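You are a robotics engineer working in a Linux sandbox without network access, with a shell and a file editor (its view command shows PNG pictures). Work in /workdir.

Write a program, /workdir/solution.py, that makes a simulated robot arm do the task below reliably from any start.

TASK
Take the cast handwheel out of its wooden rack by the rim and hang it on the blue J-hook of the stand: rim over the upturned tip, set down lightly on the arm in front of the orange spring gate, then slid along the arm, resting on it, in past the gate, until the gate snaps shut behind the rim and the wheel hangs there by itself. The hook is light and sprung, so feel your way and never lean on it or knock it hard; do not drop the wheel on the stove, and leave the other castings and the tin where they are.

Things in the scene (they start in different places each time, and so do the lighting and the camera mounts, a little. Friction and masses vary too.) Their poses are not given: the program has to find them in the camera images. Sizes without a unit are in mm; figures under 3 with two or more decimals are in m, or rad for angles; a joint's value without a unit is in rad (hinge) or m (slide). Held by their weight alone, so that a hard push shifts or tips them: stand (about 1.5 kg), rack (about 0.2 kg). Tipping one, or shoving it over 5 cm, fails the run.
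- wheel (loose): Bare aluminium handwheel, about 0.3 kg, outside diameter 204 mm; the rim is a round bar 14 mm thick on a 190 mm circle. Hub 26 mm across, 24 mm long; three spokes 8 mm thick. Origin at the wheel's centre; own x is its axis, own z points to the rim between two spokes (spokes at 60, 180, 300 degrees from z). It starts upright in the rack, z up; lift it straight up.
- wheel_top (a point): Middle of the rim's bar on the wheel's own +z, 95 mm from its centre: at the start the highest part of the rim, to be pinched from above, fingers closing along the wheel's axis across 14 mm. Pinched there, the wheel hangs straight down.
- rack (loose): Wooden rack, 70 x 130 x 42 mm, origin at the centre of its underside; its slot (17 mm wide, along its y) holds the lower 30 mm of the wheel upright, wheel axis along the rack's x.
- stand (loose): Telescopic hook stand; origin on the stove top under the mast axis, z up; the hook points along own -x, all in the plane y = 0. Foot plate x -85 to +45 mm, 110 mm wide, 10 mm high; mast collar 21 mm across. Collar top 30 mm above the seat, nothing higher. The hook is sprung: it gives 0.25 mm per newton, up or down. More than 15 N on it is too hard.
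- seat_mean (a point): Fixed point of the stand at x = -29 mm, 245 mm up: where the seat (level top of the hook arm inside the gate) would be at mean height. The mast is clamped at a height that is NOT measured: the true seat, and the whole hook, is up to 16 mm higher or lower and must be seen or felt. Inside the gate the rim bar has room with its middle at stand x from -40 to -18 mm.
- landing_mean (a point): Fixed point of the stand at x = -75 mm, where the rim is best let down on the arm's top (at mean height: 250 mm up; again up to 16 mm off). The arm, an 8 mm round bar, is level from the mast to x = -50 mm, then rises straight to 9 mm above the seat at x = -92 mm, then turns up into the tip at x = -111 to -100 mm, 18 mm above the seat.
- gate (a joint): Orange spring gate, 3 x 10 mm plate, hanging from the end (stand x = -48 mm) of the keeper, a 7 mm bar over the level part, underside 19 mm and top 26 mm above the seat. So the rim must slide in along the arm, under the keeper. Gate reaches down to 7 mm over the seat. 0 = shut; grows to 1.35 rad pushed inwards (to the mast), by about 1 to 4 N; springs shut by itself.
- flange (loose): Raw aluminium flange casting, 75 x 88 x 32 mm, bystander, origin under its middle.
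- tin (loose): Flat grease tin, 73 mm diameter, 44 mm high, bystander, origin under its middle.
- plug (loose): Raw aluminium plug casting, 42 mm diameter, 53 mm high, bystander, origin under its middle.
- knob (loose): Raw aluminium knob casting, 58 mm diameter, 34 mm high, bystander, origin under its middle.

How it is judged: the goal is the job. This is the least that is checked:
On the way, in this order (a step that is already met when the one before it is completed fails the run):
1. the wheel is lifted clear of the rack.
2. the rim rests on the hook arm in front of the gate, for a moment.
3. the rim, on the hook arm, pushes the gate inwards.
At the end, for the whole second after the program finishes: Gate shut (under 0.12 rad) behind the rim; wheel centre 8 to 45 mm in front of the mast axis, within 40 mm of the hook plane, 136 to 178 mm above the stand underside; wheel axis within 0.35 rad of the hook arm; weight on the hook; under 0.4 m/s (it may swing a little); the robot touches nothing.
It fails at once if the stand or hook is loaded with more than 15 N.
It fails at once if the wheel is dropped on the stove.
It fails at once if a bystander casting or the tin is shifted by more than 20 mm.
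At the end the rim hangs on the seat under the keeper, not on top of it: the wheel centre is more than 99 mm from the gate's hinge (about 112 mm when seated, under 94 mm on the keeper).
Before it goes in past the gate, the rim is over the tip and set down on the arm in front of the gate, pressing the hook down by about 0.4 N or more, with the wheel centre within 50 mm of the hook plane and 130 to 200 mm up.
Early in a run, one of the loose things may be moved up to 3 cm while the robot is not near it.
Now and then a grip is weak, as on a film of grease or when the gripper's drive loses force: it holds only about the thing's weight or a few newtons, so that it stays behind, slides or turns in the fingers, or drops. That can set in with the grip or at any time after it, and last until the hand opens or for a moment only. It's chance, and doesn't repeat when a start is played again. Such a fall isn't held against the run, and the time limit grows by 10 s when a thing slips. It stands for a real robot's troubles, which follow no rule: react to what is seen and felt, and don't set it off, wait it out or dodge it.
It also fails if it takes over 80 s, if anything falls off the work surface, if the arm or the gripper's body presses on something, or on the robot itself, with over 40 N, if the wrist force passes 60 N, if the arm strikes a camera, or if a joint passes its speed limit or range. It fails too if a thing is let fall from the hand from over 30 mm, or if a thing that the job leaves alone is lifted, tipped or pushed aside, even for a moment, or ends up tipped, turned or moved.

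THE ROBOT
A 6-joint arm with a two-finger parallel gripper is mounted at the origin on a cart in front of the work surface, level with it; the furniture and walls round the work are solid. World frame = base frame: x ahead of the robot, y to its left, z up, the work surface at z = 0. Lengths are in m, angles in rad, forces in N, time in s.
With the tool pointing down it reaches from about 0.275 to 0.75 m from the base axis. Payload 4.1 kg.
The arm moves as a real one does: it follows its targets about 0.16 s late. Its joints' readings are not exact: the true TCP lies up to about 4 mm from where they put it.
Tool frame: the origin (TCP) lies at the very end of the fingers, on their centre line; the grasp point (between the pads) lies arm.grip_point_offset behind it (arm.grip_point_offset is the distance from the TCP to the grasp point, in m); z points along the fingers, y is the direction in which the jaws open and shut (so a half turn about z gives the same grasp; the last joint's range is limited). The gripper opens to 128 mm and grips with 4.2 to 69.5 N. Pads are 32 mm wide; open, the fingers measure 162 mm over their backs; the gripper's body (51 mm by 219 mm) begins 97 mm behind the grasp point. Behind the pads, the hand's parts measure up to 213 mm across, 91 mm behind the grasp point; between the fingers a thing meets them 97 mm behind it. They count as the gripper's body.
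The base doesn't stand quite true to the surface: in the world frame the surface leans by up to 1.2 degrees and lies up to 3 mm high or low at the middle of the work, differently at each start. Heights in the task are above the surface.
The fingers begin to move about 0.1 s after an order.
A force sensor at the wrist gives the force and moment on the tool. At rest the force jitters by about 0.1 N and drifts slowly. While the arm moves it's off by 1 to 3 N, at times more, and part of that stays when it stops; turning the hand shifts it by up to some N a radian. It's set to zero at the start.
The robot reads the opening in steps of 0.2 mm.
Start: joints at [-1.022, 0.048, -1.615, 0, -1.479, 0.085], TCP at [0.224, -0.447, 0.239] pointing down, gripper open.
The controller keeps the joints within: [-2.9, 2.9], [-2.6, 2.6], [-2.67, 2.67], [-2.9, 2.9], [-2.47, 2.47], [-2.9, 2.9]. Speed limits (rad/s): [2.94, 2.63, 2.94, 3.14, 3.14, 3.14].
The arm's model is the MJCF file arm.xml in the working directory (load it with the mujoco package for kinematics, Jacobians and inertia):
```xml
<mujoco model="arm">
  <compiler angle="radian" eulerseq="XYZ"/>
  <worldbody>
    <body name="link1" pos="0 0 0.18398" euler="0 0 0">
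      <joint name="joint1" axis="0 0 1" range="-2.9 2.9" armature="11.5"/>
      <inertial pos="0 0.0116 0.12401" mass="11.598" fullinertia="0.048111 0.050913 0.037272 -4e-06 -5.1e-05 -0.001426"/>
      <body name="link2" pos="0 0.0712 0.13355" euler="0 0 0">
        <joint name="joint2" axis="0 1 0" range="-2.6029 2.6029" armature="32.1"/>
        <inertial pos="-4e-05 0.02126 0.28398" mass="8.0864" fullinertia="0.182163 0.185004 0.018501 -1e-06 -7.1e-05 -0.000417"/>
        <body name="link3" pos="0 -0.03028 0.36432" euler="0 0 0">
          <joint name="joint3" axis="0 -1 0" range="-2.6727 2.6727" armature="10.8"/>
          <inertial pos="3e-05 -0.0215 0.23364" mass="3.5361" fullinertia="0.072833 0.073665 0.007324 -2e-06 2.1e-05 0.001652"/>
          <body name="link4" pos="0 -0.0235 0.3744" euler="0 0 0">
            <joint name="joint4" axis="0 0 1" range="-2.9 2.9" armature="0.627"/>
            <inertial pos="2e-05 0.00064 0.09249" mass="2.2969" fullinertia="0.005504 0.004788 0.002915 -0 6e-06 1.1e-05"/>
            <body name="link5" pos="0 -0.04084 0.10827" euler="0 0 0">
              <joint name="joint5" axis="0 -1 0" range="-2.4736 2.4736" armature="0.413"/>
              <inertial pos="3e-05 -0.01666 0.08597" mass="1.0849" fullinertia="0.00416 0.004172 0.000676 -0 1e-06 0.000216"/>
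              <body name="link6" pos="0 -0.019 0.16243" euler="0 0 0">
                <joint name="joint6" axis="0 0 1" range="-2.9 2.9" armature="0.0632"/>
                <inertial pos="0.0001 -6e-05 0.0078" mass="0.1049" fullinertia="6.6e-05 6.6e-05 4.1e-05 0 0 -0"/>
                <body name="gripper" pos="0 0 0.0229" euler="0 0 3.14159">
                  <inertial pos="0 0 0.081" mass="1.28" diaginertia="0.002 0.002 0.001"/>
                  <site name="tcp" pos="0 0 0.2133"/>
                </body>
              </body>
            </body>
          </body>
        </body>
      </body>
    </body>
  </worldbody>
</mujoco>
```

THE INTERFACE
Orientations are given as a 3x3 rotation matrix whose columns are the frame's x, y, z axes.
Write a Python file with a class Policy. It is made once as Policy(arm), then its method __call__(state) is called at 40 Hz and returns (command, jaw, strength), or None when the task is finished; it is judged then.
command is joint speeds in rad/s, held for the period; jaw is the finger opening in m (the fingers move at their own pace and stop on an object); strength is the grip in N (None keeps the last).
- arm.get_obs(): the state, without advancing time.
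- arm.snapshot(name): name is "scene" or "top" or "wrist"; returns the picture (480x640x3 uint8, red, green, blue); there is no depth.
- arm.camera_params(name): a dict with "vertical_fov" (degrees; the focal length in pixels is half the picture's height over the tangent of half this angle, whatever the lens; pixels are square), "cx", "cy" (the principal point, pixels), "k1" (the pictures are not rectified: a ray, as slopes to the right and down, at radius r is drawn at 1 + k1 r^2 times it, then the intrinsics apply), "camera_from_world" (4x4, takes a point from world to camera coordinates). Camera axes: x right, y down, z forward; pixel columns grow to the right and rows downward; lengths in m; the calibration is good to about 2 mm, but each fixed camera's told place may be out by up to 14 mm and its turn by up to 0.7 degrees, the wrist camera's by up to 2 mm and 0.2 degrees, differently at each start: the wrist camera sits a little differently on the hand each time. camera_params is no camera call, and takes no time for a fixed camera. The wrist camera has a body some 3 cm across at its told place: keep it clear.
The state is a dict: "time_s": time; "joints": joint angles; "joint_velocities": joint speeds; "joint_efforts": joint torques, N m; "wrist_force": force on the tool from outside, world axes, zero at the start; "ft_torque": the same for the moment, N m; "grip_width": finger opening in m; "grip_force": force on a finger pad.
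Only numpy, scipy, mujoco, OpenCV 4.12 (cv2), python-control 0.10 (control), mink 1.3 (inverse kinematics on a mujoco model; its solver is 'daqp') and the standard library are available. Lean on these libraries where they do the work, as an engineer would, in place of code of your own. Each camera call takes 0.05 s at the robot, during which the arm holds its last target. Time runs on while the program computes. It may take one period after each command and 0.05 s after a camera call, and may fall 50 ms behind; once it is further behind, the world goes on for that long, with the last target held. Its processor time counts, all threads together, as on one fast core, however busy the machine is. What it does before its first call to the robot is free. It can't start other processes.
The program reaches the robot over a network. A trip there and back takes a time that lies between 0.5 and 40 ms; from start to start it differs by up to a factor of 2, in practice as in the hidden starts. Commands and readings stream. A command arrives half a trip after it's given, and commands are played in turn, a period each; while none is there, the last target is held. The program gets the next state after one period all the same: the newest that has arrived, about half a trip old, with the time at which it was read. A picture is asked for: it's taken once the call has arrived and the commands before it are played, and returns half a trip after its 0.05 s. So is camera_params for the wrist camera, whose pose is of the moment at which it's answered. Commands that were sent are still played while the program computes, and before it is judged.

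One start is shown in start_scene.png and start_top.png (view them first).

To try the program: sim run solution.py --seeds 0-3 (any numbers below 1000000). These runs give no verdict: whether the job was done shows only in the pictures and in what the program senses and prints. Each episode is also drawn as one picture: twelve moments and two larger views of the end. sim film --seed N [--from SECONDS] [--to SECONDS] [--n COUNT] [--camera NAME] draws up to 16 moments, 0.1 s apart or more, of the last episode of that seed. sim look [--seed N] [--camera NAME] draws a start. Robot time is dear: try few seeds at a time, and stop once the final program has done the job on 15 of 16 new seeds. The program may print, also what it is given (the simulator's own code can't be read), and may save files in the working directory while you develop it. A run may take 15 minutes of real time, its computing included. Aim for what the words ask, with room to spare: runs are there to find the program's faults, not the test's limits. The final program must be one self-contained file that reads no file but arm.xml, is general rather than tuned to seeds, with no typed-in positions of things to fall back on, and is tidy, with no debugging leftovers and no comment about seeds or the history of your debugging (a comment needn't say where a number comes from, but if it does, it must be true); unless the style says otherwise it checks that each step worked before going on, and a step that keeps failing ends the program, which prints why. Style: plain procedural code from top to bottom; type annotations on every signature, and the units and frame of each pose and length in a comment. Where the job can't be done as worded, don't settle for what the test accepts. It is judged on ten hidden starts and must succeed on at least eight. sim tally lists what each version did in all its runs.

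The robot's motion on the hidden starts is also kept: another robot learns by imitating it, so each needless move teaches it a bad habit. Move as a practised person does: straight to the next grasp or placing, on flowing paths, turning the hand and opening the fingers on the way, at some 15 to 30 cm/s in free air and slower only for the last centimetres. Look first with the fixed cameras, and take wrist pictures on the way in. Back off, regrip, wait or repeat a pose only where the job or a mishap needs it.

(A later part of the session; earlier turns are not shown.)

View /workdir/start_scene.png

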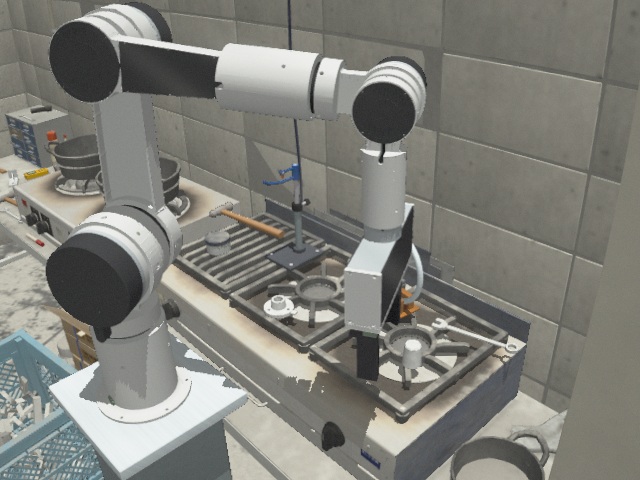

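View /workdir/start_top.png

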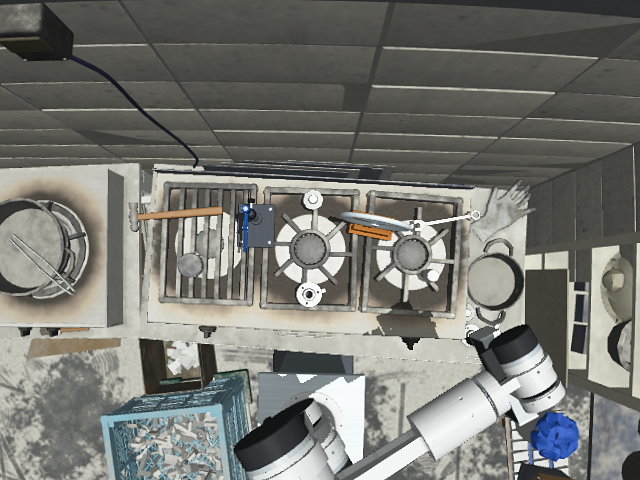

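```bash
cd /workdir; cat > dev/edit1.py <<'EOF'
s=open('solution.py').read()
def rep(a,b):
    global s
    assert s.count(a)==1,a
    s=s.replace(a,b)
s=s[:s.index('# ---------------------------------------------------------------- outline fitting')]
rep('''A stance is [x, y, z, yaw, roll]: the grasp point (m, world), the heading of the line on which
the jaws close, and the lean of the hand about that line (rad; 0 = fingers straight down).''',
'''A stance is the hand's pose as [x, y, z, yaw, pitch, roll] (m and rad, world); with no pitch or
roll the fingers point straight down. A hold is the wheel's pose in the hand frame.''')
rep('''  hand   the tool's axes, with the origin at the grasp point between the pads.''',
'''  hand   origin at the grasp point, x the line on which the jaws close, z from the fingers to
         the wrist; the wrist camera is on the -y side.''')
rep('''type Steps[T] = Generator[Command, None, T]
''','''Result = TypeVar("Result")
Steps = Generator[Command, None, Result]
''')
rep('import Any','import Any, TypeVar')
rep('''GRIP = 60.0                   # N
''','''GRIP = 60.0                   # N
PIVOT_GRIP = 7.0              # N: carries the wheel but lets its bar turn between the pads
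PINCH_RADIUS = 0.092          # m, wheel centre to the grasp point
''')
rep("SEATED_X = -0.0245            # m, hook frame: past the gate's sweep, short of the collar","SEATED_X = -0.0295            # m, hook frame: rim past the gate's sweep, hub short of the mast")
rep('''REST_LOAD = 2.0               # N on the hook while sliding
''','''FEEL_SPEED = 0.005            # m/s
REST_LOAD = 2.0               # N on the hook while sliding
LOAD_GAIN = 0.0008            # m/s of rise per N too much
''')
rep('''

@dataclass
class View:
    image: Array              # RGB
''','''

class Slipped(Exception):
    """The wheel is no longer held."""


@dataclass
class View:
    image: Array              # RGB
    gradients: list[Array]    # RGB change per px, along the rows and down the columns
''')
rep('''    strokes: list''','''    holding: bool = False
    strokes: list''')
a=s.index('def make_pose');b=s.index('def place')
s=s[:a]+'''def make_pose(position: Any = (0, 0, 0), yaw: float = 0.0, pitch: float = 0.0,
              roll: float = 0.0) -> Array:
    """Pose at a position (m), turned about z, then its own y, then its own x."""
    pose = np.eye(4)
    pose[:3, :3] = Rotation.from_euler("ZYX", [yaw, pitch, roll]).as_matrix()
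    pose[:3, 3] = position
    return pose


def stance_pose(stance: Array) -> Array:
    return make_pose(stance[:3], *stance[3:])


def pose_stance(pose: Array) -> Array:
    return np.r_[pose[:3, 3], Rotation.from_matrix(pose[:3, :3]).as_euler("ZYX")]


'''+s[b:]
a=s.index('def stance_pose(stance: Array) -> Array:\n    """Hand');b=s.index('def solve_joints');s=s[:a]+s[b:]
rep('''xmat.reshape(3, 3)
''','''xmat.reshape(3, 3) @ [[0, -1, 0], [-1, 0, 0], [0, 0, -1]]
''')
rep('xpos - arm.grip','xpos + arm.grip')
rep('''def commanded_stance(robot: Robot) -> Array:
    """The stance (world) that the running strokes add up to just now."""
    return robot.goal - sum(s.change * (1 - progress(s)) for s in robot.strokes)''','''def commanded_stance(robot: Robot, ahead: float = 0.0) -> Array:
    """The stance (world) that the running strokes add up to, `ahead` s from now."""
    return robot.goal - sum(s.change * (1 - progress(s.elapsed + ahead, s.duration))
                            for s in robot.strokes)''')
a=s.index('def progress');b=s.index('def commanded_stance')
s=s[:a]+'''def progress(elapsed: float, duration: float) -> float:
    """Share of a stroke that is done: steady speed between two raised-cosine ramps."""
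    ramp = min(RAMP_TIME, duration / 2)
    t = max(0.0, min(elapsed, duration - elapsed))
    run = (t - ramp / np.pi * np.sin(np.pi * t / ramp)) / 2 if t < ramp else t - ramp / 2
    share = run / (duration - ramp)
    return share if elapsed <= duration / 2 else 1 - share


'''+s[b:]
rep('''def halt(robot: Robot) -> None:
    robot.goal = commanded_stance(robot)
    robot.strokes = []''','''def head_for_height(robot: Robot, z: float, least_time: float) -> None:
    """Start a vertical stroke to a height of the grasp point (m, world)."""
    head_for(robot, np.r_[robot.goal[:2], z, robot.goal[3:]], least_time)


def brake(robot: Robot, seconds: float) -> None:
    """Replace the running strokes with a smooth stop."""
    now = commanded_stance(robot)
    change = (commanded_stance(robot, PERIOD) - now) / PERIOD * seconds
    robot.goal = now + change / 2
    robot.strokes = [Stroke(change, 2 * seconds, seconds)]''')
rep('''    robot.forces.append(robot.state["wrist_force"])
''','''    robot.forces.append(robot.state["wrist_force"])
    if robot.holding and robot.state["grip_width"] < 1.4 * RIM_BAR:
        raise Slipped("the rim slid out of the fingers")
''')
rep('''    if name == "wrist":
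        return View(image, lens, distortion, hand @ robot.camera, hand, HAND_ROW)
    return View(image, lens, distortion, np.linalg.inv(told["camera_from_world"]), hand, len(image))''',
'''    gradients = [cv2.Sobel(image, cv2.CV_32F, *way, scale=1 / 8) for way in ((1, 0), (0, 1))]
    if name == "wrist":
        return View(image, gradients, lens, distortion, hand @ robot.camera, hand, HAND_ROW)
    pose = np.linalg.inv(told["camera_from_world"])
    return View(image, gradients, lens, distortion, pose, hand, len(image))''')
s+='''# ---------------------------------------------------------------- outlines
# An outline is a pair: points (m, the thing's own frame) about 2 px apart along its visible
# contour, and the contour's outward normals in the picture.

Outline = tuple[Array, Array]
Tracer = Callable[[View, Array], Outline]


def circle(count: int) -> Array:
    angles = np.linspace(0, 2 * np.pi, count, endpoint=False)
    return np.c_[np.cos(angles), np.sin(angles)]


def unit(vectors: Array) -> Array:
    return vectors / (np.linalg.norm(vectors, axis=-1, keepdims=True) + 1e-12)


def round_bar(start: Any, end: Any, radius: float) -> Array:
    """Points (m) whose convex hull is a bar with rounded ends."""
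    ball = radius * np.array([[c, s * a, s * b] for c, s in circle(16)[:9] for a, b in circle(16)])
    return np.r_[ball + start, ball + end]


# m, wheel frame: the middle line of the rim's bar, and the outer half of its surface
RIM_LINE = RIM_RADIUS * np.c_[np.zeros(180), circle(180)]
RIM_SKIN = np.array([[RIM_BAR * s, *((RIM_RADIUS + RIM_BAR * c) * outward)]
                     for outward in circle(60) for c, s in circle(20) if c > -0.4])
# m, hook frame: the convex parts of all that is blue
HOOK_PARTS = [
    round_bar([0, 0, -0.004], [-0.05, 0, -0.004], 0.004),                         # seat
    round_bar([-0.05, 0, -0.004], [-0.092, 0, 0.005], 0.004),                     # slope
    round_bar([-0.092, 0, 0.005], TIP, 0.004),                                    # tip
    round_bar([0, 0, 0.0225], [-0.048, 0, 0.0225], 0.0035),                       # keeper
    np.array([[*(0.0105 * p), z] for p in circle(24) for z in (-0.011, 0.03)]),   # collar
    np.array([[0.0055 * c - 0.048, y, 0.0055 * s + 0.0225]                        # gate hinge
              for c, s in circle(16) for y in (-0.005, 0.005)]),
]


def hull_outline(view: View, pose: Array, parts: list[Array]) -> Outline:
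    """Outline of a union of convex parts (m, own frame) at a pose (world, m)."""
    points, normals, pixels, hulls = [], [], [], []
    for part in parts:
        seen = project(view, pose, part)[0]
        order = cv2.convexHull(seen.astype(np.float32), returnPoints=False)[:, 0]
        order = np.r_[order, order[0]]
        sides = np.diff(seen[order], axis=0)
        lengths = np.linalg.norm(sides, axis=1)
        outward = unit(sides[:, ::-1] * [1, -1])
        along = np.r_[0, np.cumsum(lengths)]
        stops = np.arange(0, along[-1], 2.0)
        side = np.searchsorted(along, stops, side="right") - 1
        share = ((stops - along[side]) / lengths[side])[:, None]
        points.append((1 - share) * part[order[side]] + share * part[order[side + 1]])
        pixels.append(seen[order[side]] + share * sides[side])
        normals.append(outward[side])
        real = lengths > 0.05
        hulls.append((outward[real], (outward * seen[order[:-1]]).sum(axis=1)[real]))
    visible = np.all([(np.vstack(pixels) @ outward.T - offsets).max(axis=1) > -0.2
                      for outward, offsets in hulls], axis=0)
    return np.vstack(points)[visible], np.vstack(normals)[visible]


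def hook_outline(view: View, pose: Array) -> Outline:
    return hull_outline(view, pose, HOOK_PARTS)


def wheel_outline(view: View, pose: Array) -> Outline:
    """Outer contour of the rim at a pose (world, m), and what is not hidden of the inner one."""
    outer, outer_normals = hull_outline(view, pose, [RIM_SKIN])
    eye = place(np.linalg.inv(pose), view.pose[:3, 3])
    aside = unit(np.cross(np.cross([1, 0, 0], RIM_LINE), RIM_LINE - eye))
    aside *= -np.sign((aside * RIM_LINE).sum(axis=1, keepdims=True))
    inner = RIM_LINE + RIM_BAR * aside
    depths = unit(inner - eye) @ (RIM_LINE - eye).T
    pierced = ((RIM_LINE - eye) ** 2).sum(axis=1) - depths ** 2 < (0.97 * RIM_BAR) ** 2
    visible = ~np.any(pierced & (depths < depths.diagonal()[:, None]), axis=1)
    normals = unit(np.einsum("nij,nj->ni", project(view, pose, inner)[1], aside))
    return np.r_[outer, inner[visible]], np.r_[outer_normals, normals[visible]]


def match_edges(view: View, trace: Tracer, pose: Array, reach: int) -> tuple[Array, Array, Array]:
    """Look for an edge within `reach` px of each point of the outline at a pose (world, m).

    Returns the distance to it (px), whether one was found, and how far the point moves (px)
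    per m and rad along and about the thing's own axes.
    """
    points, normals = trace(view, pose)
    pixels, slopes = project(view, pose, points)
    offsets = np.arange(-reach, reach + 0.1, 0.25)
    grid = (pixels[:, None] + normals[:, None] * offsets[:, None]).astype(np.float32)
    right, down = (cv2.remap(gradient, grid, None, cv2.INTER_CUBIC) for gradient in view.gradients)
    c, s = normals.T[:, :, None, None].astype(np.float32)
    across, along = c * right + s * down, c * down - s * right
    if trace is hook_outline:      # only edges that are bluer on the inside
        across, along = across[..., 0] - across[..., 2], np.abs(along[..., 0] - along[..., 2])
    else:
        across, along = np.linalg.norm(across, axis=2), np.linalg.norm(along, axis=2)
    best = np.arange(len(points)), (across * (across > 1.5 * along)).argmax(axis=1)
    found = across[best] > np.maximum(6, 1.5 * along[best])
    pull = np.einsum("ni,nij->nj", normals, slopes)
    inside = np.all((pixels > 3) & (pixels < [view.image.shape[1] - 4, view.last_row]), axis=1)
    return offsets[best[1]][inside], found[inside], np.c_[pull, np.cross(points, pull)][inside]


def fit_outline(robot: Robot, views: list[View], trace: Tracer, guess: Array, doubt: list[float],
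                reaches: list[int]) -> Steps[tuple[Array, float]]:
    """Pull an outline onto the pictures' edges while the arm moves on.

    `doubt` is the spread of the guess along and about its own axes (m, rad), and `reaches` the
    search range (px) of each round. Returns the pose (world, m) and its support: the share of
    the outline that lies on an edge.
    """
    pose, shift, support = guess, np.zeros(6), 0.0
    for count, reach in enumerate(reaches, 1):
        matches = [match_edges(view, trace, pose, reach) for view in views]
        offsets, found, motion = (np.concatenate(column) for column in zip(*matches))
        if found.sum() < 30:
            return guess, 0.0
        weights = found / np.sqrt(1 + (4 * offsets / reach) ** 2)
        shift += np.linalg.lstsq(np.r_[motion * weights[:, None], np.diag(1 / np.array(doubt))],
                                 np.r_[offsets * weights, -shift / doubt], rcond=None)[0]
        pose = guess @ make_pose(shift[:3], *shift[:2:-1])
        support = float(np.mean(found & (np.abs(offsets) <= 1)))
        if count * len(views) % 2 == 0:
            yield from tick(robot)
    return pose, support


def likeliest_wheel(robot: Robot, view: View, poses: list[Array]) -> Steps[Array]:
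    """The wheel pose (world, m) that explains the most edges and claims the fewest in vain."""
    scores = []
    for pose in poses:
        offsets, found, _ = match_edges(view, wheel_outline, pose, 2)
        scores.append(np.sum(found * (1 - (offsets / 2) ** 2) - 0.4))
        if len(scores) % 6 == 0:
            yield from tick(robot)
    return poses[int(np.argmax(scores))]


# ---------------------------------------------------------------- finding things

def spot_racked_wheel(view: View) -> Array | None:
    """Rough pose of the wheel (world, m), from the orange rack that it stands in."""
    mask = cv2.morphologyEx(colour_mask(view, ORANGE), cv2.MORPH_OPEN, np.ones((2, 2), np.uint8))
    gap = int(0.055 * view.lens[0, 0] / view.pose[2, 3])     # px of rack that the wheel may hide
    rack = patch_of_size(patches(view, mask, 0.012, gap), [0.13, 0.07], 0.06)
    if rack is None:
        return None
    centre, _, yaw = bounding_box(rack)
    return make_pose([*centre, RACKED_HEIGHT], yaw % np.pi - np.pi / 2)


def spot_hook(view: View) -> Array | None:
    """Rough pose of the hook (world, m) in the top picture: a blue bar, thick at the mast."""
    bar = patch_of_size(patches(view, colour_mask(view, BLUE), SEAT_HEIGHT + TIP[2], 5),
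                        [0.121, 0.021], 0.025)
    if bar is None:
        return None
    middle, axes = cv2.PCACompute(bar, None)
    along, across = ((bar - middle) @ axes.T).T
    inward = axes[0] * np.sign(np.sum(along * across ** 2))
    end = middle[0] + inward * ((bar - middle) @ inward).min()
    return make_pose([*(end + 0.11 * inward), SEAT_HEIGHT], np.arctan2(inward[1], inward[0]))


def spot_fallen_wheel(before: View, after: View) -> tuple[Array, float]:
    """Centre (world x, y, m) and the yaw of a spoke of a wheel that is new in the top picture."""
    changed = (cv2.absdiff(before.image, after.image).max(axis=2) > 20).astype(np.float32)
    radius = RIM_RADIUS * after.lens[0, 0] / after.pose[2, 3]      # px
    span = np.arange(-int(radius) - 9, int(radius) + 10)
    off_rim = np.abs(np.hypot(*np.meshgrid(span, span)) - radius)
    rim, beside = off_rim < 2, (off_rim > 4) & (off_rim < 8)
    response = cv2.filter2D(changed, -1, rim / rim.sum() - beside / beside.sum())
    _, score, _, pixel = cv2.minMaxLoc(response)
    if score < 0.25:
        raise Failure("the wheel is not in the rack, on the hook or flat on the stove")
    centre = back_project(after, np.array([pixel]), 0.015)[0]
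    rays = np.array([[*(r * way), 0] for way in circle(120) for r in np.linspace(0.02, 0.08, 20)])
    pixels = project(after, make_pose([*centre, 0.015]), rays)[0].astype(np.float32)
    spokes = cv2.remap(changed, pixels[None], None, cv2.INTER_LINEAR).reshape(3, 40, 20)
    return centre, float(spokes.sum(axis=(0, 2)).argmax() * 2 * np.pi / 120)


def align_tip(view: View, hook: Array) -> Array:
    """Shift a rough hook pose (world, m) so that its tip is on the tip in a wrist picture."""
    expected = place(hook, TIP)
    bars = patches(view, colour_mask(view, BLUE), expected[2], 15)
    for bar in sorted(bars, key=len, reverse=True):
        along = bar @ hook[:2, 0]
        shift = bar[along < along.min() + 0.008].mean(axis=0) - expected[:2]
        if np.linalg.norm(shift) < 0.07:
            return make_pose([*shift, 0]) @ hook
    return hook


def measure_hook(robot: Robot, views: list[View], guess: Array) -> Steps[tuple[Array, float]]:
    """Hook pose (world, m) from wrist pictures, and its support."""
    return (yield from fit_outline(robot, views, hook_outline,
                                   make_pose(guess[:3, 3], heading(guess)),
                                   [0.01, 0.01, 0.01, 0.005, 0.005, 0.05],
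                                   [14, 14, 10, 7, 5, 3, 2, 2]))


def measure_hold(robot: Robot, view: View, hold: Array) -> Steps[Array]:
    """Update the hold (m, hand frame): the wheel may have slid or turned in the fingers."""
    view = replace(view, last_row=FINGER_ROW)
    wheel, _ = yield from fit_outline(robot, [view], wheel_outline, view.hand @ hold,
                                      [0.002, 1e-4, 0.003, 1e-4, 0.005, 0.003], [6, 4, 3, 2])
    pinch = wheel @ make_pose([0, 0, PINCH_RADIUS], roll=-pose_stance(hold)[5])
    wheel = yield from likeliest_wheel(robot, view, [
        pinch @ make_pose(roll=turn) @ make_pose([0, 0, -PINCH_RADIUS])
        for turn in np.arange(-0.15, 0.6, 0.02)])
    wheel, support = yield from fit_outline(robot, [view], wheel_outline, wheel,
                                            [0.002, 0.003, 0.003, 1e-4, 0.003, 0.003], [3, 2])
    return np.linalg.inv(view.hand) @ wheel if support > 0.4 else hold


def gate_is_open(view: View, hook: Array) -> bool:
    """Whether orange shows beside the keeper, where the gate is only when pushed in."""
    corners = [[x, y, z] for x in (-0.042, -0.033) for y in (-0.007, 0.007) for z in (0.011, 0.02)]
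    zone = np.zeros((view.last_row, view.image.shape[1]), np.uint8)
    cv2.fillConvexPoly(zone, cv2.convexHull(project(view, hook, corners)[0].astype(np.int32)), 1)
    return np.count_nonzero(zone & colour_mask(view, ORANGE)) > 8


# ---------------------------------------------------------------- taking the wheel

def open_hand(robot: Robot, jaw: float) -> None:
    robot.holding = False
    robot.jaw = jaw


def pinch_rim(robot: Robot, strength: float) -> Steps[Array]:
    """Close the fingers and check that they hold the bar. Returns the hand's pose (world, m)."""
    robot.jaw, robot.strength = 0.0, strength
    for _ in range(40):
        yield from tick(robot)
        if (robot.state["grip_force"] > 0.5 * strength
                and abs(robot.state["grip_width"] - 2 * RIM_BAR) < 0.004):
            robot.holding = True
            return hand_pose(robot.arm, robot.state["joints"])
    raise Slipped("the fingers got no firm grip on the rim")


def look_into_rack(robot: Robot, wheel: Array) -> Steps[Array | None]:
    """Fly to above the racked wheel and measure its pose (world, m) on the way down."""
    for _ in range(2):
        head_for_height(robot, LOOK_HEIGHT, 1.0)
        head_for(robot, [*place(wheel, [0, 0.01, 0])[:2], LOOK_HEIGHT, heading(wheel), 0, 0])
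        yield from travel(robot, 0.2)
        head_for_height(robot, LOOK_HEIGHT - 0.06, 0.9)
        yield from wait(robot, 0.225)
        view = take_view(robot, "wrist")
        spotted = spot_racked_wheel(view)
        wheel = wheel if spotted is None else spotted
        guess = wheel
        for step in ([0.002, 0, 0], [0, 0.003, 0]):
            guess = yield from likeliest_wheel(
                robot, view, [guess @ make_pose(n * np.array(step)) for n in range(-8, 9)])
            guess, support = yield from fit_outline(robot, [view], wheel_outline, guess,
                                                    [0.01, 0.01, 0.003, 1e-4, 0.02, 0.05],
                                                    [5, 3, 2, 2])
        if support > 0.6 and abs(guess[2, 3] - RACKED_HEIGHT) < 0.015:
            return guess
    return None


def take_from_rack(robot: Robot, wheel: Array) -> Steps[tuple[Array, View]]:
    """Pinch the top of the racked wheel (world, m). Returns the hold and a fresh top picture."""
    grasp = np.r_[place(wheel, [0, 0, PINCH_RADIUS]), heading(wheel), 0, 0]
    head_for(robot, np.r_[grasp[:2], robot.goal[2], grasp[3:]], 0.55)
    head_for(robot, grasp, 0.9)
    yield from travel(robot)
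    top = take_view(robot, "top")
    hand = yield from pinch_rim(robot, GRIP)
    return make_pose(place(np.linalg.inv(hand), wheel[:3, 3]) * [0, 1, 1]), top


def look_at_hook(robot: Robot, hook: Array) -> Steps[tuple[Array, float | None, bool]]:
    """Draw the open hand off the rim and look at what it leaves.

    Returns the hook's pose (world, m), the x (m, hook frame) at which a wheel hangs on it, if
    one does, and whether the gate is open.
    """
    yield from wait(robot, 0.25)
    head_for(robot, robot.goal + np.r_[0.06 * stance_pose(robot.goal)[:3, 2], 0, 0, 0], 0.7)
    yield from travel(robot)
    yield from wait(robot, 0.1)
    view = take_view(robot, "wrist")
    seen, support = yield from measure_hook(robot, [view], hook)
    hook = seen if support > 0.5 else hook
    view = replace(view, last_row=FINGER_ROW)
    wheel = yield from likeliest_wheel(robot, view, [
        hook @ make_pose([x, 0, arm_height(x) + RIM_BAR - RIM_RADIUS])
        for x in np.arange(-0.1, -0.017, 0.0015)])
    wheel, support = yield from fit_outline(robot, [view], wheel_outline, wheel,
                                            [0.005, 0.01, 0.002, 1e-4, 0.03, 0.1], [6, 4, 3, 2])
    rim_x = place(np.linalg.inv(hook) @ wheel, [0, 0, RIM_RADIUS])[0]
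    return hook, float(rim_x) if support > 0.5 else None, gate_is_open(view, hook)


def take_from_hook(robot: Robot, hook: Array, rim_x: float) -> Steps[Array]:
    """Pinch the wheel that hangs on the arm at rim_x (m, hook frame). Returns the hold."""
    hold = make_pose([0, 0, -PINCH_RADIUS])
    head_for(robot, hanging_stance(hook, hold, rim_x, arm_height(rim_x)), 1.0)
    yield from travel(robot)
    yield from wait(robot, LAG)
    yield from pinch_rim(robot, GRIP)
    return hold


def take_from_stove(robot: Robot, centre: Array, spoke: float, obstacles: Array) -> Steps[Array]:
    """Pinch the lying wheel between two spokes and lift it so that it swings upright.

    The centre and the obstacles are world x, y (m); `spoke` is a spoke's yaw. Returns the hold.
    """
    gaps = spoke + np.pi / 3 * np.array([1, 3, 5])
    spots = centre + RIM_RADIUS * np.c_[np.cos(gaps), np.sin(gaps)]
    room = np.linalg.norm(spots[:, None] - obstacles, axis=2).min(axis=1)
    room[np.abs(np.linalg.norm(spots, axis=1) - 0.47) > 0.19] = 0
    choice = np.argmax(np.minimum(room, 0.16) - 0.1 * spots[:, 0])
    if room[choice] < 0.08:
        raise Failure("the fallen wheel lies where the hand cannot reach its rim")
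    least_yaw = np.arctan2(centre[1], centre[0]) - 1.0      # keeps the last joint in its range
    yaw = (gaps[choice] - least_yaw) % np.pi + least_yaw

    views = []
    for position in ([*centre, LOOK_HEIGHT], [*spots[choice], 0.17]):
        head_for(robot, [*position, yaw, 0, 0])
        yield from travel(robot)
        views.append(take_view(robot, "wrist"))
        head_for(robot, [*spots[choice], robot.goal[2], yaw, 0, 0])
        yield from travel(robot, 0.4)
    flat = make_pose([*centre, 0.015], gaps[choice], np.pi / 2)
    shifts = np.arange(-0.016, 0.017, 0.004)
    wheel = yield from likeliest_wheel(
        robot, views[0], [flat @ make_pose([0, y, z]) for y in shifts for z in shifts])
    wheel, support = yield from fit_outline(robot, views, wheel_outline, wheel,
                                            [0.02, 0.02, 0.02, 1e-4, 0.2, 0.2],
                                            [8, 8, 6, 6, 5, 5, 4, 4, 3, 3, 2, 2])
    if support < 0.4:
        raise Failure("the fallen wheel could not be made out from above")
    grasp = place(wheel, [0, 0, RIM_RADIUS])
    head_for(robot, [*grasp[:2], grasp[2] + 0.016, yaw, 0, 0], 1.2)
    yield from travel(robot)
    yield from wait(robot, LAG)
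    if (yield from feel_down(robot, grasp[2], mean_force(robot, 40), 2 * FEEL_SPEED)) is not None:
        head_for_height(robot, robot.goal[2] + 0.003, 0.1)
    yield from pinch_rim(robot, PIVOT_GRIP)
    head_for_height(robot, 0.29, 2.5)
    yield from travel(robot)
    robot.strength = GRIP
    yield from wait(robot, 0.3)
    view = replace(take_view(robot, "wrist"), last_row=FINGER_ROW)
    wheel = yield from likeliest_wheel(robot, view, [
        view.hand @ make_pose([0, 0, -0.004], pitch=lean) @ make_pose([0, 0, -RIM_RADIUS])
        for lean in np.arange(-0.7, 0.71, 0.02)])
    wheel, support = yield from fit_outline(robot, [view], wheel_outline, wheel,
                                            [0.005, 0.01, 0.004, 1e-4, 0.05, 0.02],
                                            [8, 6, 5, 4, 3, 2])
    if support < 0.4:
        raise Failure("the wheel did not swing upright in the fingers")
    return np.linalg.inv(view.hand) @ wheel


# ---------------------------------------------------------------- hanging the wheel

def arm_height(x: float) -> float:
    """Height of the underside of a rim that rests on the arm at x (m, hook frame)."""
    return max(0.0, (-0.0493 - x) * 9 / 42)


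def hanging_stance(hook: Array, hold: Array, x: float, height: float) -> Array:
    """Stance that has the rim's underside cross the hook's plane at x and height (m, hook frame)."""
    wheel = make_pose(yaw=heading(hook), roll=HANG_ROLL)
    stance = pose_stance(wheel @ np.linalg.inv(hold))
    stance[5] = max(stance[5], 1.5 * HANG_ROLL)
    to_centre = hook[:3, :3].T @ stance_pose(stance)[:3, :3] @ hold[:3, 3]      # m, hook axes
    aside = -PINCH_RADIUS * np.sin(HANG_ROLL)
    sag = np.sqrt((RIM_RADIUS - RIM_BAR) ** 2 - (aside + to_centre[1]) ** 2)
    to_rim = to_centre + sag * hook[2, :3]
    stance[:3] = place(hook, [x - to_rim[0], aside, height - to_rim[2]])
    return stance


def carry_to_hook(robot: Robot, hook: Array, hold: Array) -> Steps[tuple[Array, Array, View]]:
    """Lift the wheel and swing it round to the front of the hook (rough pose, world, m).

    Returns the measured hook pose, the measured hold and the picture that they come from.
    """
    front = hanging_stance(hook, hold, FRONT_X, PASS_HEIGHT)
    head_for_height(robot, front[2], 1.0)
    yield from travel(robot, 0.5)
    back = min(0.0, (front[:2] - robot.goal[:2]) @ hook[:2, 0])
    head_for(robot, robot.goal + np.r_[back * hook[:2, 0], 0, 0, 0, 0], 1.0)
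    yield from travel(robot, 0.8)
    for _ in range(3):
        head_for(robot, hanging_stance(hook, hold, FRONT_X, PASS_HEIGHT))
        yield from travel(robot, 0.1)
        head_for(robot, hanging_stance(hook, hold, FRONT_X + 0.012, PASS_HEIGHT), 0.8)
        yield from wait(robot, LAG)
        view = take_view(robot, "wrist")
        hook = align_tip(view, hook)
        seen, support = yield from measure_hook(robot, [view], hook)
        if support > 0.55 and abs(seen[2, 3] - SEAT_HEIGHT) < 0.03:
            head_for(robot, hanging_stance(seen, hold, -0.135, PASS_HEIGHT), 0.7)
            return seen, (yield from measure_hold(robot, view, hold)), view
    raise Failure("the hook could not be made out from the wrist")


def feel_down(robot: Robot, floor: float, airborne: Array, speed: float) -> Steps[Array | None]:
    """Creep down until something pushes back, but not below z = floor (m, world).

    `airborne` is the wrist force (N, world) on the way there. Returns the force just before
    the touch, or None if there was no touch.
    """
    start = len(robot.forces)
    while robot.goal[2] > floor:
        robot.goal[2] -= speed * PERIOD
        yield from tick(robot)
        free = np.median([airborne] * 6 + robot.forces[start + 8:-4][-30:], axis=0)
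        free[2] = min(free[2], airborne[2] + 1.0)
        settled = len(robot.forces) > start + 16
        if mean_force(robot, 3)[2] - free[2] > (1.1 if settled else 2.5):
            return free
    return None


def set_down(robot: Robot, hook: Array, hold: Array,
             views: list[View]) -> Steps[tuple[Array, Array, Array]]:
    """Pass the rim over the tip and lower it until it rests on the arm.

    Returns the hook's pose (world, m), the hold, and the wrist force (N, world) off the hook.
    """
    yield from travel(robot, 0.4)
    head_for(robot, hanging_stance(hook, hold, LANDING_X, PASS_HEIGHT), 0.9)
    yield from travel(robot, 0.3)
    head_for(robot, hanging_stance(hook, hold, LANDING_X, 0.022), 1.0)
    yield from wait(robot, 0.3)
    view = take_view(robot, "wrist")
    seen, support = yield from measure_hook(robot, [*views, view], hook)
    hook = seen if support > 0.5 else hook
    hold = yield from measure_hold(robot, view, hold)
    landing = hanging_stance(hook, hold, LANDING_X, arm_height(LANDING_X))
    head_for(robot, landing + [0, 0, 0.009, 0, 0, 0], 0.5)
    yield from travel(robot, 0.15)
    airborne = np.median(robot.forces[-60:-10], axis=0)
    free = yield from feel_down(robot, landing[2] - 0.02, airborne, FEEL_SPEED)
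    if free is None:
        raise Failure("the rim did not meet the hook's arm")
    return hook, hold, free


def slide_in(robot: Robot, hook: Array, hold: Array, free: Array) -> Steps[None]:
    """Rest the rim on the arm, then slide it in under a light load until the gate has shut.

    `free` is the wrist force (N, world) with the wheel off the hook.
    """
    x = LANDING_X       # m, hook frame
    trim = robot.goal[2] - hanging_stance(hook, hold, x, arm_height(x))[2]      # m, felt minus seen
    for end, rest, duration in ((SEATED_X, 0.35, 2.8), (SEATED_X + 0.003, 0.0, 0.6),
                                (SEATED_X + 0.006, 0.0, 0.6)):
        start = x
        for elapsed in np.arange(-rest, duration + LAG, PERIOD):
            x = start + (end - start) * progress(elapsed, duration)
            load = (mean_force(robot, 2) - free) @ hook[:3, :3]      # N, hook axes
            if load[0] < -7.0:
                head_for(robot, hanging_stance(hook, hold, x - 0.01, arm_height(x - 0.01) + trim), 0.3)
                yield from travel(robot)
                raise Failure("the rim jammed on its way past the gate")
            trim += LOAD_GAIN * (load[2] - REST_LOAD) * PERIOD
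            robot.goal = hanging_stance(hook, hold, x, arm_height(x) + trim)
            yield from tick(robot)
        if not gate_is_open(take_view(robot, "wrist"), hook):
            return
    raise Failure("the gate does not shut behind the rim")


# ---------------------------------------------------------------- the job

def job(robot: Robot) -> Steps[None]:
    home = robot.goal.copy()
    first_top = take_view(robot, "top")
    rough_wheel, hook = spot_racked_wheel(first_top), spot_hook(first_top)      # world, m
    if rough_wheel is None or hook is None:
        raise Failure("the top camera does not show both the rack and the hook")
    racked = yield from look_into_rack(robot, rough_wheel)
    if racked is None:
        raise Failure("the wheel could not be made out in its rack")
    top_error = racked[:3, 3] - rough_wheel[:3, 3]      # m, world: mostly the top camera's mounting

    whereabouts, rim_x = "rack", None
    for _ in range(4):
        try:
            views = []
            if whereabouts == "rack":
                hold, top = yield from take_from_rack(robot, racked)
                spotted = spot_hook(top)
                hook = hook if spotted is None else make_pose(top_error) @ spotted
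            elif whereabouts == "hook":
                hold = yield from take_from_hook(robot, hook, rim_x)
            else:
                head_for_height(robot, LOOK_HEIGHT, 0.8)
                yield from travel(robot, 0.3)
                head_for(robot, np.r_[home[:2], LOOK_HEIGHT, home[3:]])      # out of the top view
                open_hand(robot, JAW_RELEASE)
                yield from travel(robot)
                centre, spoke = spot_fallen_wheel(first_top, take_view(robot, "top"))
                obstacles = np.array([hook[:2, 3], place(hook, TIP)[:2], racked[:2, 3]])
                hold = yield from take_from_stove(robot, centre + top_error[:2], spoke, obstacles)
            if whereabouts != "hook":
                hook, hold, view = yield from carry_to_hook(robot, hook, hold)
                views = [view]
            hook, hold, free = yield from set_down(robot, hook, hold, views)
            yield from slide_in(robot, hook, hold, free)
        except Slipped as slip:
            print(f"At {robot.state['time_s']:.1f} s {slip}.")
            brake(robot, 0.25)

        # The wheel has been let go or lost: see where it is.
        hand = hand_pose(robot.arm, robot.state["joints"])[:3, 3]      # m, world
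        was_racked, whereabouts = whereabouts == "rack", "stove"
        open_hand(robot, JAW_RELEASE)
        if np.linalg.norm(hand - place(hook, [-0.06, 0.04, 0.02])) < 0.075:
            hook, rim_x, gate_open = yield from look_at_hook(robot, hook)
            if rim_x is not None and rim_x > -0.041 and not gate_open:
                print("The wheel hangs on the seat, with the gate shut behind it.")
                return
            if rim_x is not None:
                whereabouts = "hook"
        elif was_racked and np.linalg.norm(hand[:2] - racked[:2, 3]) < 0.05:
            open_hand(robot, JAW_OPEN)
            seen = yield from look_into_rack(robot, racked)
            if seen is not None:
                whereabouts, racked = "rack", seen
    raise Failure("the wheel was still not hung after four tries")


class Policy:
    def __init__(self, arm: Any) -> None:
        state = arm.get_obs()
        calibration = {name: arm.camera_params(name) for name in ("top", "wrist")}
        hand = hand_pose(arm, state["joints"])
        camera = np.linalg.inv(calibration["wrist"]["camera_from_world"] @ hand)
        self.robot = Robot(arm, state, np.array(state["joints"]), pose_stance(hand), calibration,
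                           camera)
        self.steps = job(self.robot)

    def __call__(self, state: dict[str, Any]) -> Command | None:
        self.robot.state = state
        try:
            return next(self.steps, None)
        except Failure as failure:
            print(f"Stopped: {failure}.")
            return None
'''
open('solution.py','w').write(s)
EOF
python dev/edit1.py
sed -i 's/shape,edge,guess/shape,guess/g; s/shape is HOOK_SHAPE/shape is hook_outline/; s/dict(v.__dict__)/dict(v.__dict__,gradients=None)/' dev/wrap.py
cat >> dev/wrap.py <<'E'
_si=slide_in;_mh=measure_hold;_go=gate_is_open;_lh=look_at_hook
def slide_in(robot,hook,hold,free):
    _L['slide']=(robot.state['time_s'],hook,hold,free)
    print('TOUCH',robot.state['time_s'],(1e3*(hand_pose(robot.arm,robot.state['joints'])[:3,3]-hanging_stance(hook,hold,LANDING_X,arm_height(LANDING_X))[:3])).round(1),free.round(2))
    return (yield from _si(robot,hook,hold,free))
def measure_hold(robot,view,hold):
    h=yield from _mh(robot,view,hold);print('HOLD',pose_stance(hold)[:3],'->',pose_stance(h));return h
def gate_is_open(v,h):
    r=_go(v,h);print('GATE open',r);return r
def look_at_hook(robot,hook):
    r=yield from _lh(robot,hook);print('END rim x',r[1],'hook moved',((r[0]-hook)[:3,3]*1e3).round(1));return r
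E
sed -i "s/outline(v,HOOK_SHAPE if k=='hook' else WHEEL_SHAPE,p)/(hook_outline if k=='hook' else wheel_outline)(v,p)/; s/\.round()\.astype(int):I/.round().astype(int).clip(0,[639,479]):I/; s/for i,k,g,p,_ in D\['fits'\]:/for i,k,g,p,_ in {f[:2]:f for f in D['fits']}.values():/" dev/plot.py
bash dev/run.sh 2 3 4; python dev/plot.py 2 3 4
```

View /workdir/m.png

View /workdir/m0.png

```text
seed 2: ran (19.03 s)
  peaks (forces smoothed over 0.04 s; joint_speed as a share of its limit): {'wrist_N': 3.65, 'joint_speed': 0.3}
  printed:
    3.28 wheel [0.5809 0.149  0.1131] [-0.281 -0.003 -0.   ] d [ 0.2 -2.6 -0.9] 0.83
    3.38 wheel [0.5808 0.1484 0.1111] [-0.282 -0.003  0.   ] d [-0.1 -0.6 -2. ] 0.83
    6.97 hook [ 0.6246 -0.1431  0.2467] [-0.308 -0.004  0.002] d [-0.6  1.9  4.6] 0.96
    7.02 wheel [ 0.4684 -0.0927  0.1882] [-0.317 -0.001 -0.415] d [-0.1 -1.1 -2.5] 0.92
    7.19 wheel [ 0.4687 -0.0918  0.1885] [-0.318 -0.002 -0.405] d [0.1 0.1 0.6] 0.95
    HOLD [-0.     -0.0007 -0.0931] -> [ 0.0003  0.0001 -0.0951 -0.0023  0.001   0.01  ]
    8.43 hook [ 0.6227 -0.1421  0.2489] [-0.307 -0.    -0.   ] d [-1.9  1.   2.2] 0.86
    8.47 wheel [ 0.551  -0.1222  0.1918] [-0.309  0.001 -0.42 ] d [-0.2 -0.5 -1.2] 0.89
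    8.65 wheel [ 0.5506 -0.1236  0.1902] [-0.309  0.001 -0.42 ] d [-0.5 -1.4 -1.6] 0.89
    HOLD [ 0.0003  0.0001 -0.0951] -> [ 0.0002 -0.0006 -0.0986 -0.0019  0.0022  0.01  ]
    TOUCH 12.85 [ 0.5  0.  -8.8] [ 0.08 -0.23 -2.57]
    GATE open False
    17.46 hook [ 0.6219 -0.1424  0.2483] [-0.308 -0.001  0.   ] d [-0.8 -0.3 -0.5] 0.9
    17.73 wheel [ 0.5965 -0.1339  0.1582] [-0.313 -0.027  0.   ] d [ 2.7 -0.4 -2.2] 0.78
    GATE open False
    END rim x -0.02931496333993057 hook moved [-0.8 -0.3 -0.5]
    The wheel hangs on the seat, with the gate shut behind it.
seed 2 drawn, picture: /workdir/pics/film_5_2.png
seed 3: ran (18.51 s)
  peaks (forces smoothed over 0.04 s; joint_speed as a share of its limit): {'wrist_N': 3.97, 'joint_speed': 0.42}
  printed:
    2.28 wheel [ 0.5642 -0.1714  0.112 ] [ 0.063 -0.013  0.   ] d [ 1.4 -0.1 -2. ] 0.81
    2.38 wheel [ 0.5644 -0.1713  0.1114] [ 0.064 -0.015 -0.   ] d [ 0.2  0.1 -0.6] 0.79
    6.67 hook [0.5851 0.1368 0.2489] [-0.235 -0.004  0.001] d [-1.5  1.4  6.5] 0.93
    6.72 wheel [0.4259 0.1754 0.1874] [-0.222 -0.004 -0.418] d [ 1.  -1.2 -2. ] 0.85
    6.89 wheel [0.4256 0.1734 0.1853] [-0.22  -0.005 -0.428] d [-0.1 -1.1 -2.5] 0.86
    HOLD [ 0.      0.0003 -0.093 ] -> [ 0.0014 -0.0006 -0.0979  0.0038 -0.0084 -0.01  ]
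    8.12 hook [0.5841 0.1371 0.2499] [-0.233 -0.004  0.002] d [-1.   0.3  1.1] 0.8
    8.18 wheel [0.5105 0.1527 0.1951] [-0.236 -0.004 -0.42 ] d [ 0.2 -0.2 -0.4] 0.89
    8.35 wheel [0.5105 0.1522 0.1946] [-0.237 -0.006 -0.42 ] d [ 0.  -0.5 -0.5] 0.91
    HOLD [ 0.0014 -0.0006 -0.0979] -> [ 0.0018 -0.0009 -0.099   0.0015 -0.0128 -0.01  ]
    TOUCH 12.325 [ 0.4  0.2 -7.7] [-0.01 -0.23 -3.36]
    GATE open False
    16.93 hook [0.5831 0.1353 0.2469] [-0.238 -0.001 -0.002] d [-1.  -1.7 -3. ] 0.81
    17.21 wheel [0.5565 0.142  0.1558] [-0.237 -0.019 -0.002] d [ 2.1 -0.1 -3.1] 0.77
    GATE open False
    END rim x -0.02919060208067645 hook moved [-1.  -1.7 -3. ]
    The wheel hangs on the seat, with the gate shut behind it.
seed 3 drawn, picture: /workdir/pics/film_6_3.png
seed 4: ran (18.72 s)
  peaks (forces smoothed over 0.04 s; joint_speed as a share of its limit): {'wrist_N': 4.37, 'joint_speed': 0.3}
  printed:
    3.4 wheel [0.638  0.164  0.1132] [-0.286  0.005  0.   ] d [-0.9  0.1 -0.8] 0.87
    3.5 wheel [0.6379 0.1639 0.1132] [-0.287  0.005 -0.   ] d [-0.1 -0.1  0. ] 0.84
    7.35 hook [ 0.6331 -0.1843  0.2542] [-0.218 -0.003 -0.008] d [-0.9  5.5 10. ] 0.92
    7.4 wheel [ 0.4762 -0.138   0.1912] [-0.248  0.001 -0.416] d [-0.1 -0.7 -1.6] 0.68
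    7.58 wheel [ 0.4763 -0.1377  0.1906] [-0.25   0.001 -0.406] d [-0.1 -0.5 -0.2] 0.7
    HOLD [-0.     -0.0005 -0.0932] -> [ 0.0001  0.0001 -0.0953 -0.0047  0.0046  0.01  ]
    8.81 hook [ 0.631  -0.1834  0.2565] [-0.218 -0.001 -0.01 ] d [-2.1  0.9  2.3] 0.83
    8.86 wheel [ 0.5582 -0.1699  0.199 ] [-0.222  0.001 -0.42 ] d [ 0.1 -0.7 -1.4] 0.67
    9.03 wheel [ 0.5579 -0.1722  0.1965] [-0.224  0.    -0.42 ] d [-0.3 -2.2 -2.5] 0.87
    HOLD [ 0.0001  0.0001 -0.0953] -> [ 0.0004 -0.0009 -0.1    -0.0093  0.0071  0.01  ]
    TOUCH 12.5083 [ 0.5 -0.  -5.3] [ 0.21  0.51 -3.2 ]
    GATE open False
    17.13 hook [ 0.6299 -0.1842  0.2551] [-0.218  0.    -0.006] d [-1.1 -0.8 -1.4] 0.82
    17.41 wheel [ 0.6004 -0.1803  0.1647] [-0.212  0.013 -0.006] d [-2.  -1.6 -2.5] 0.81
    GATE open False
    END rim x -0.02840187946833946 hook moved [-1.1 -0.8 -1.4]
    The wheel hangs on the seat, with the gate shut behind it.
seed 4 drawn, picture: /workdir/pics/film_7_4.png
```

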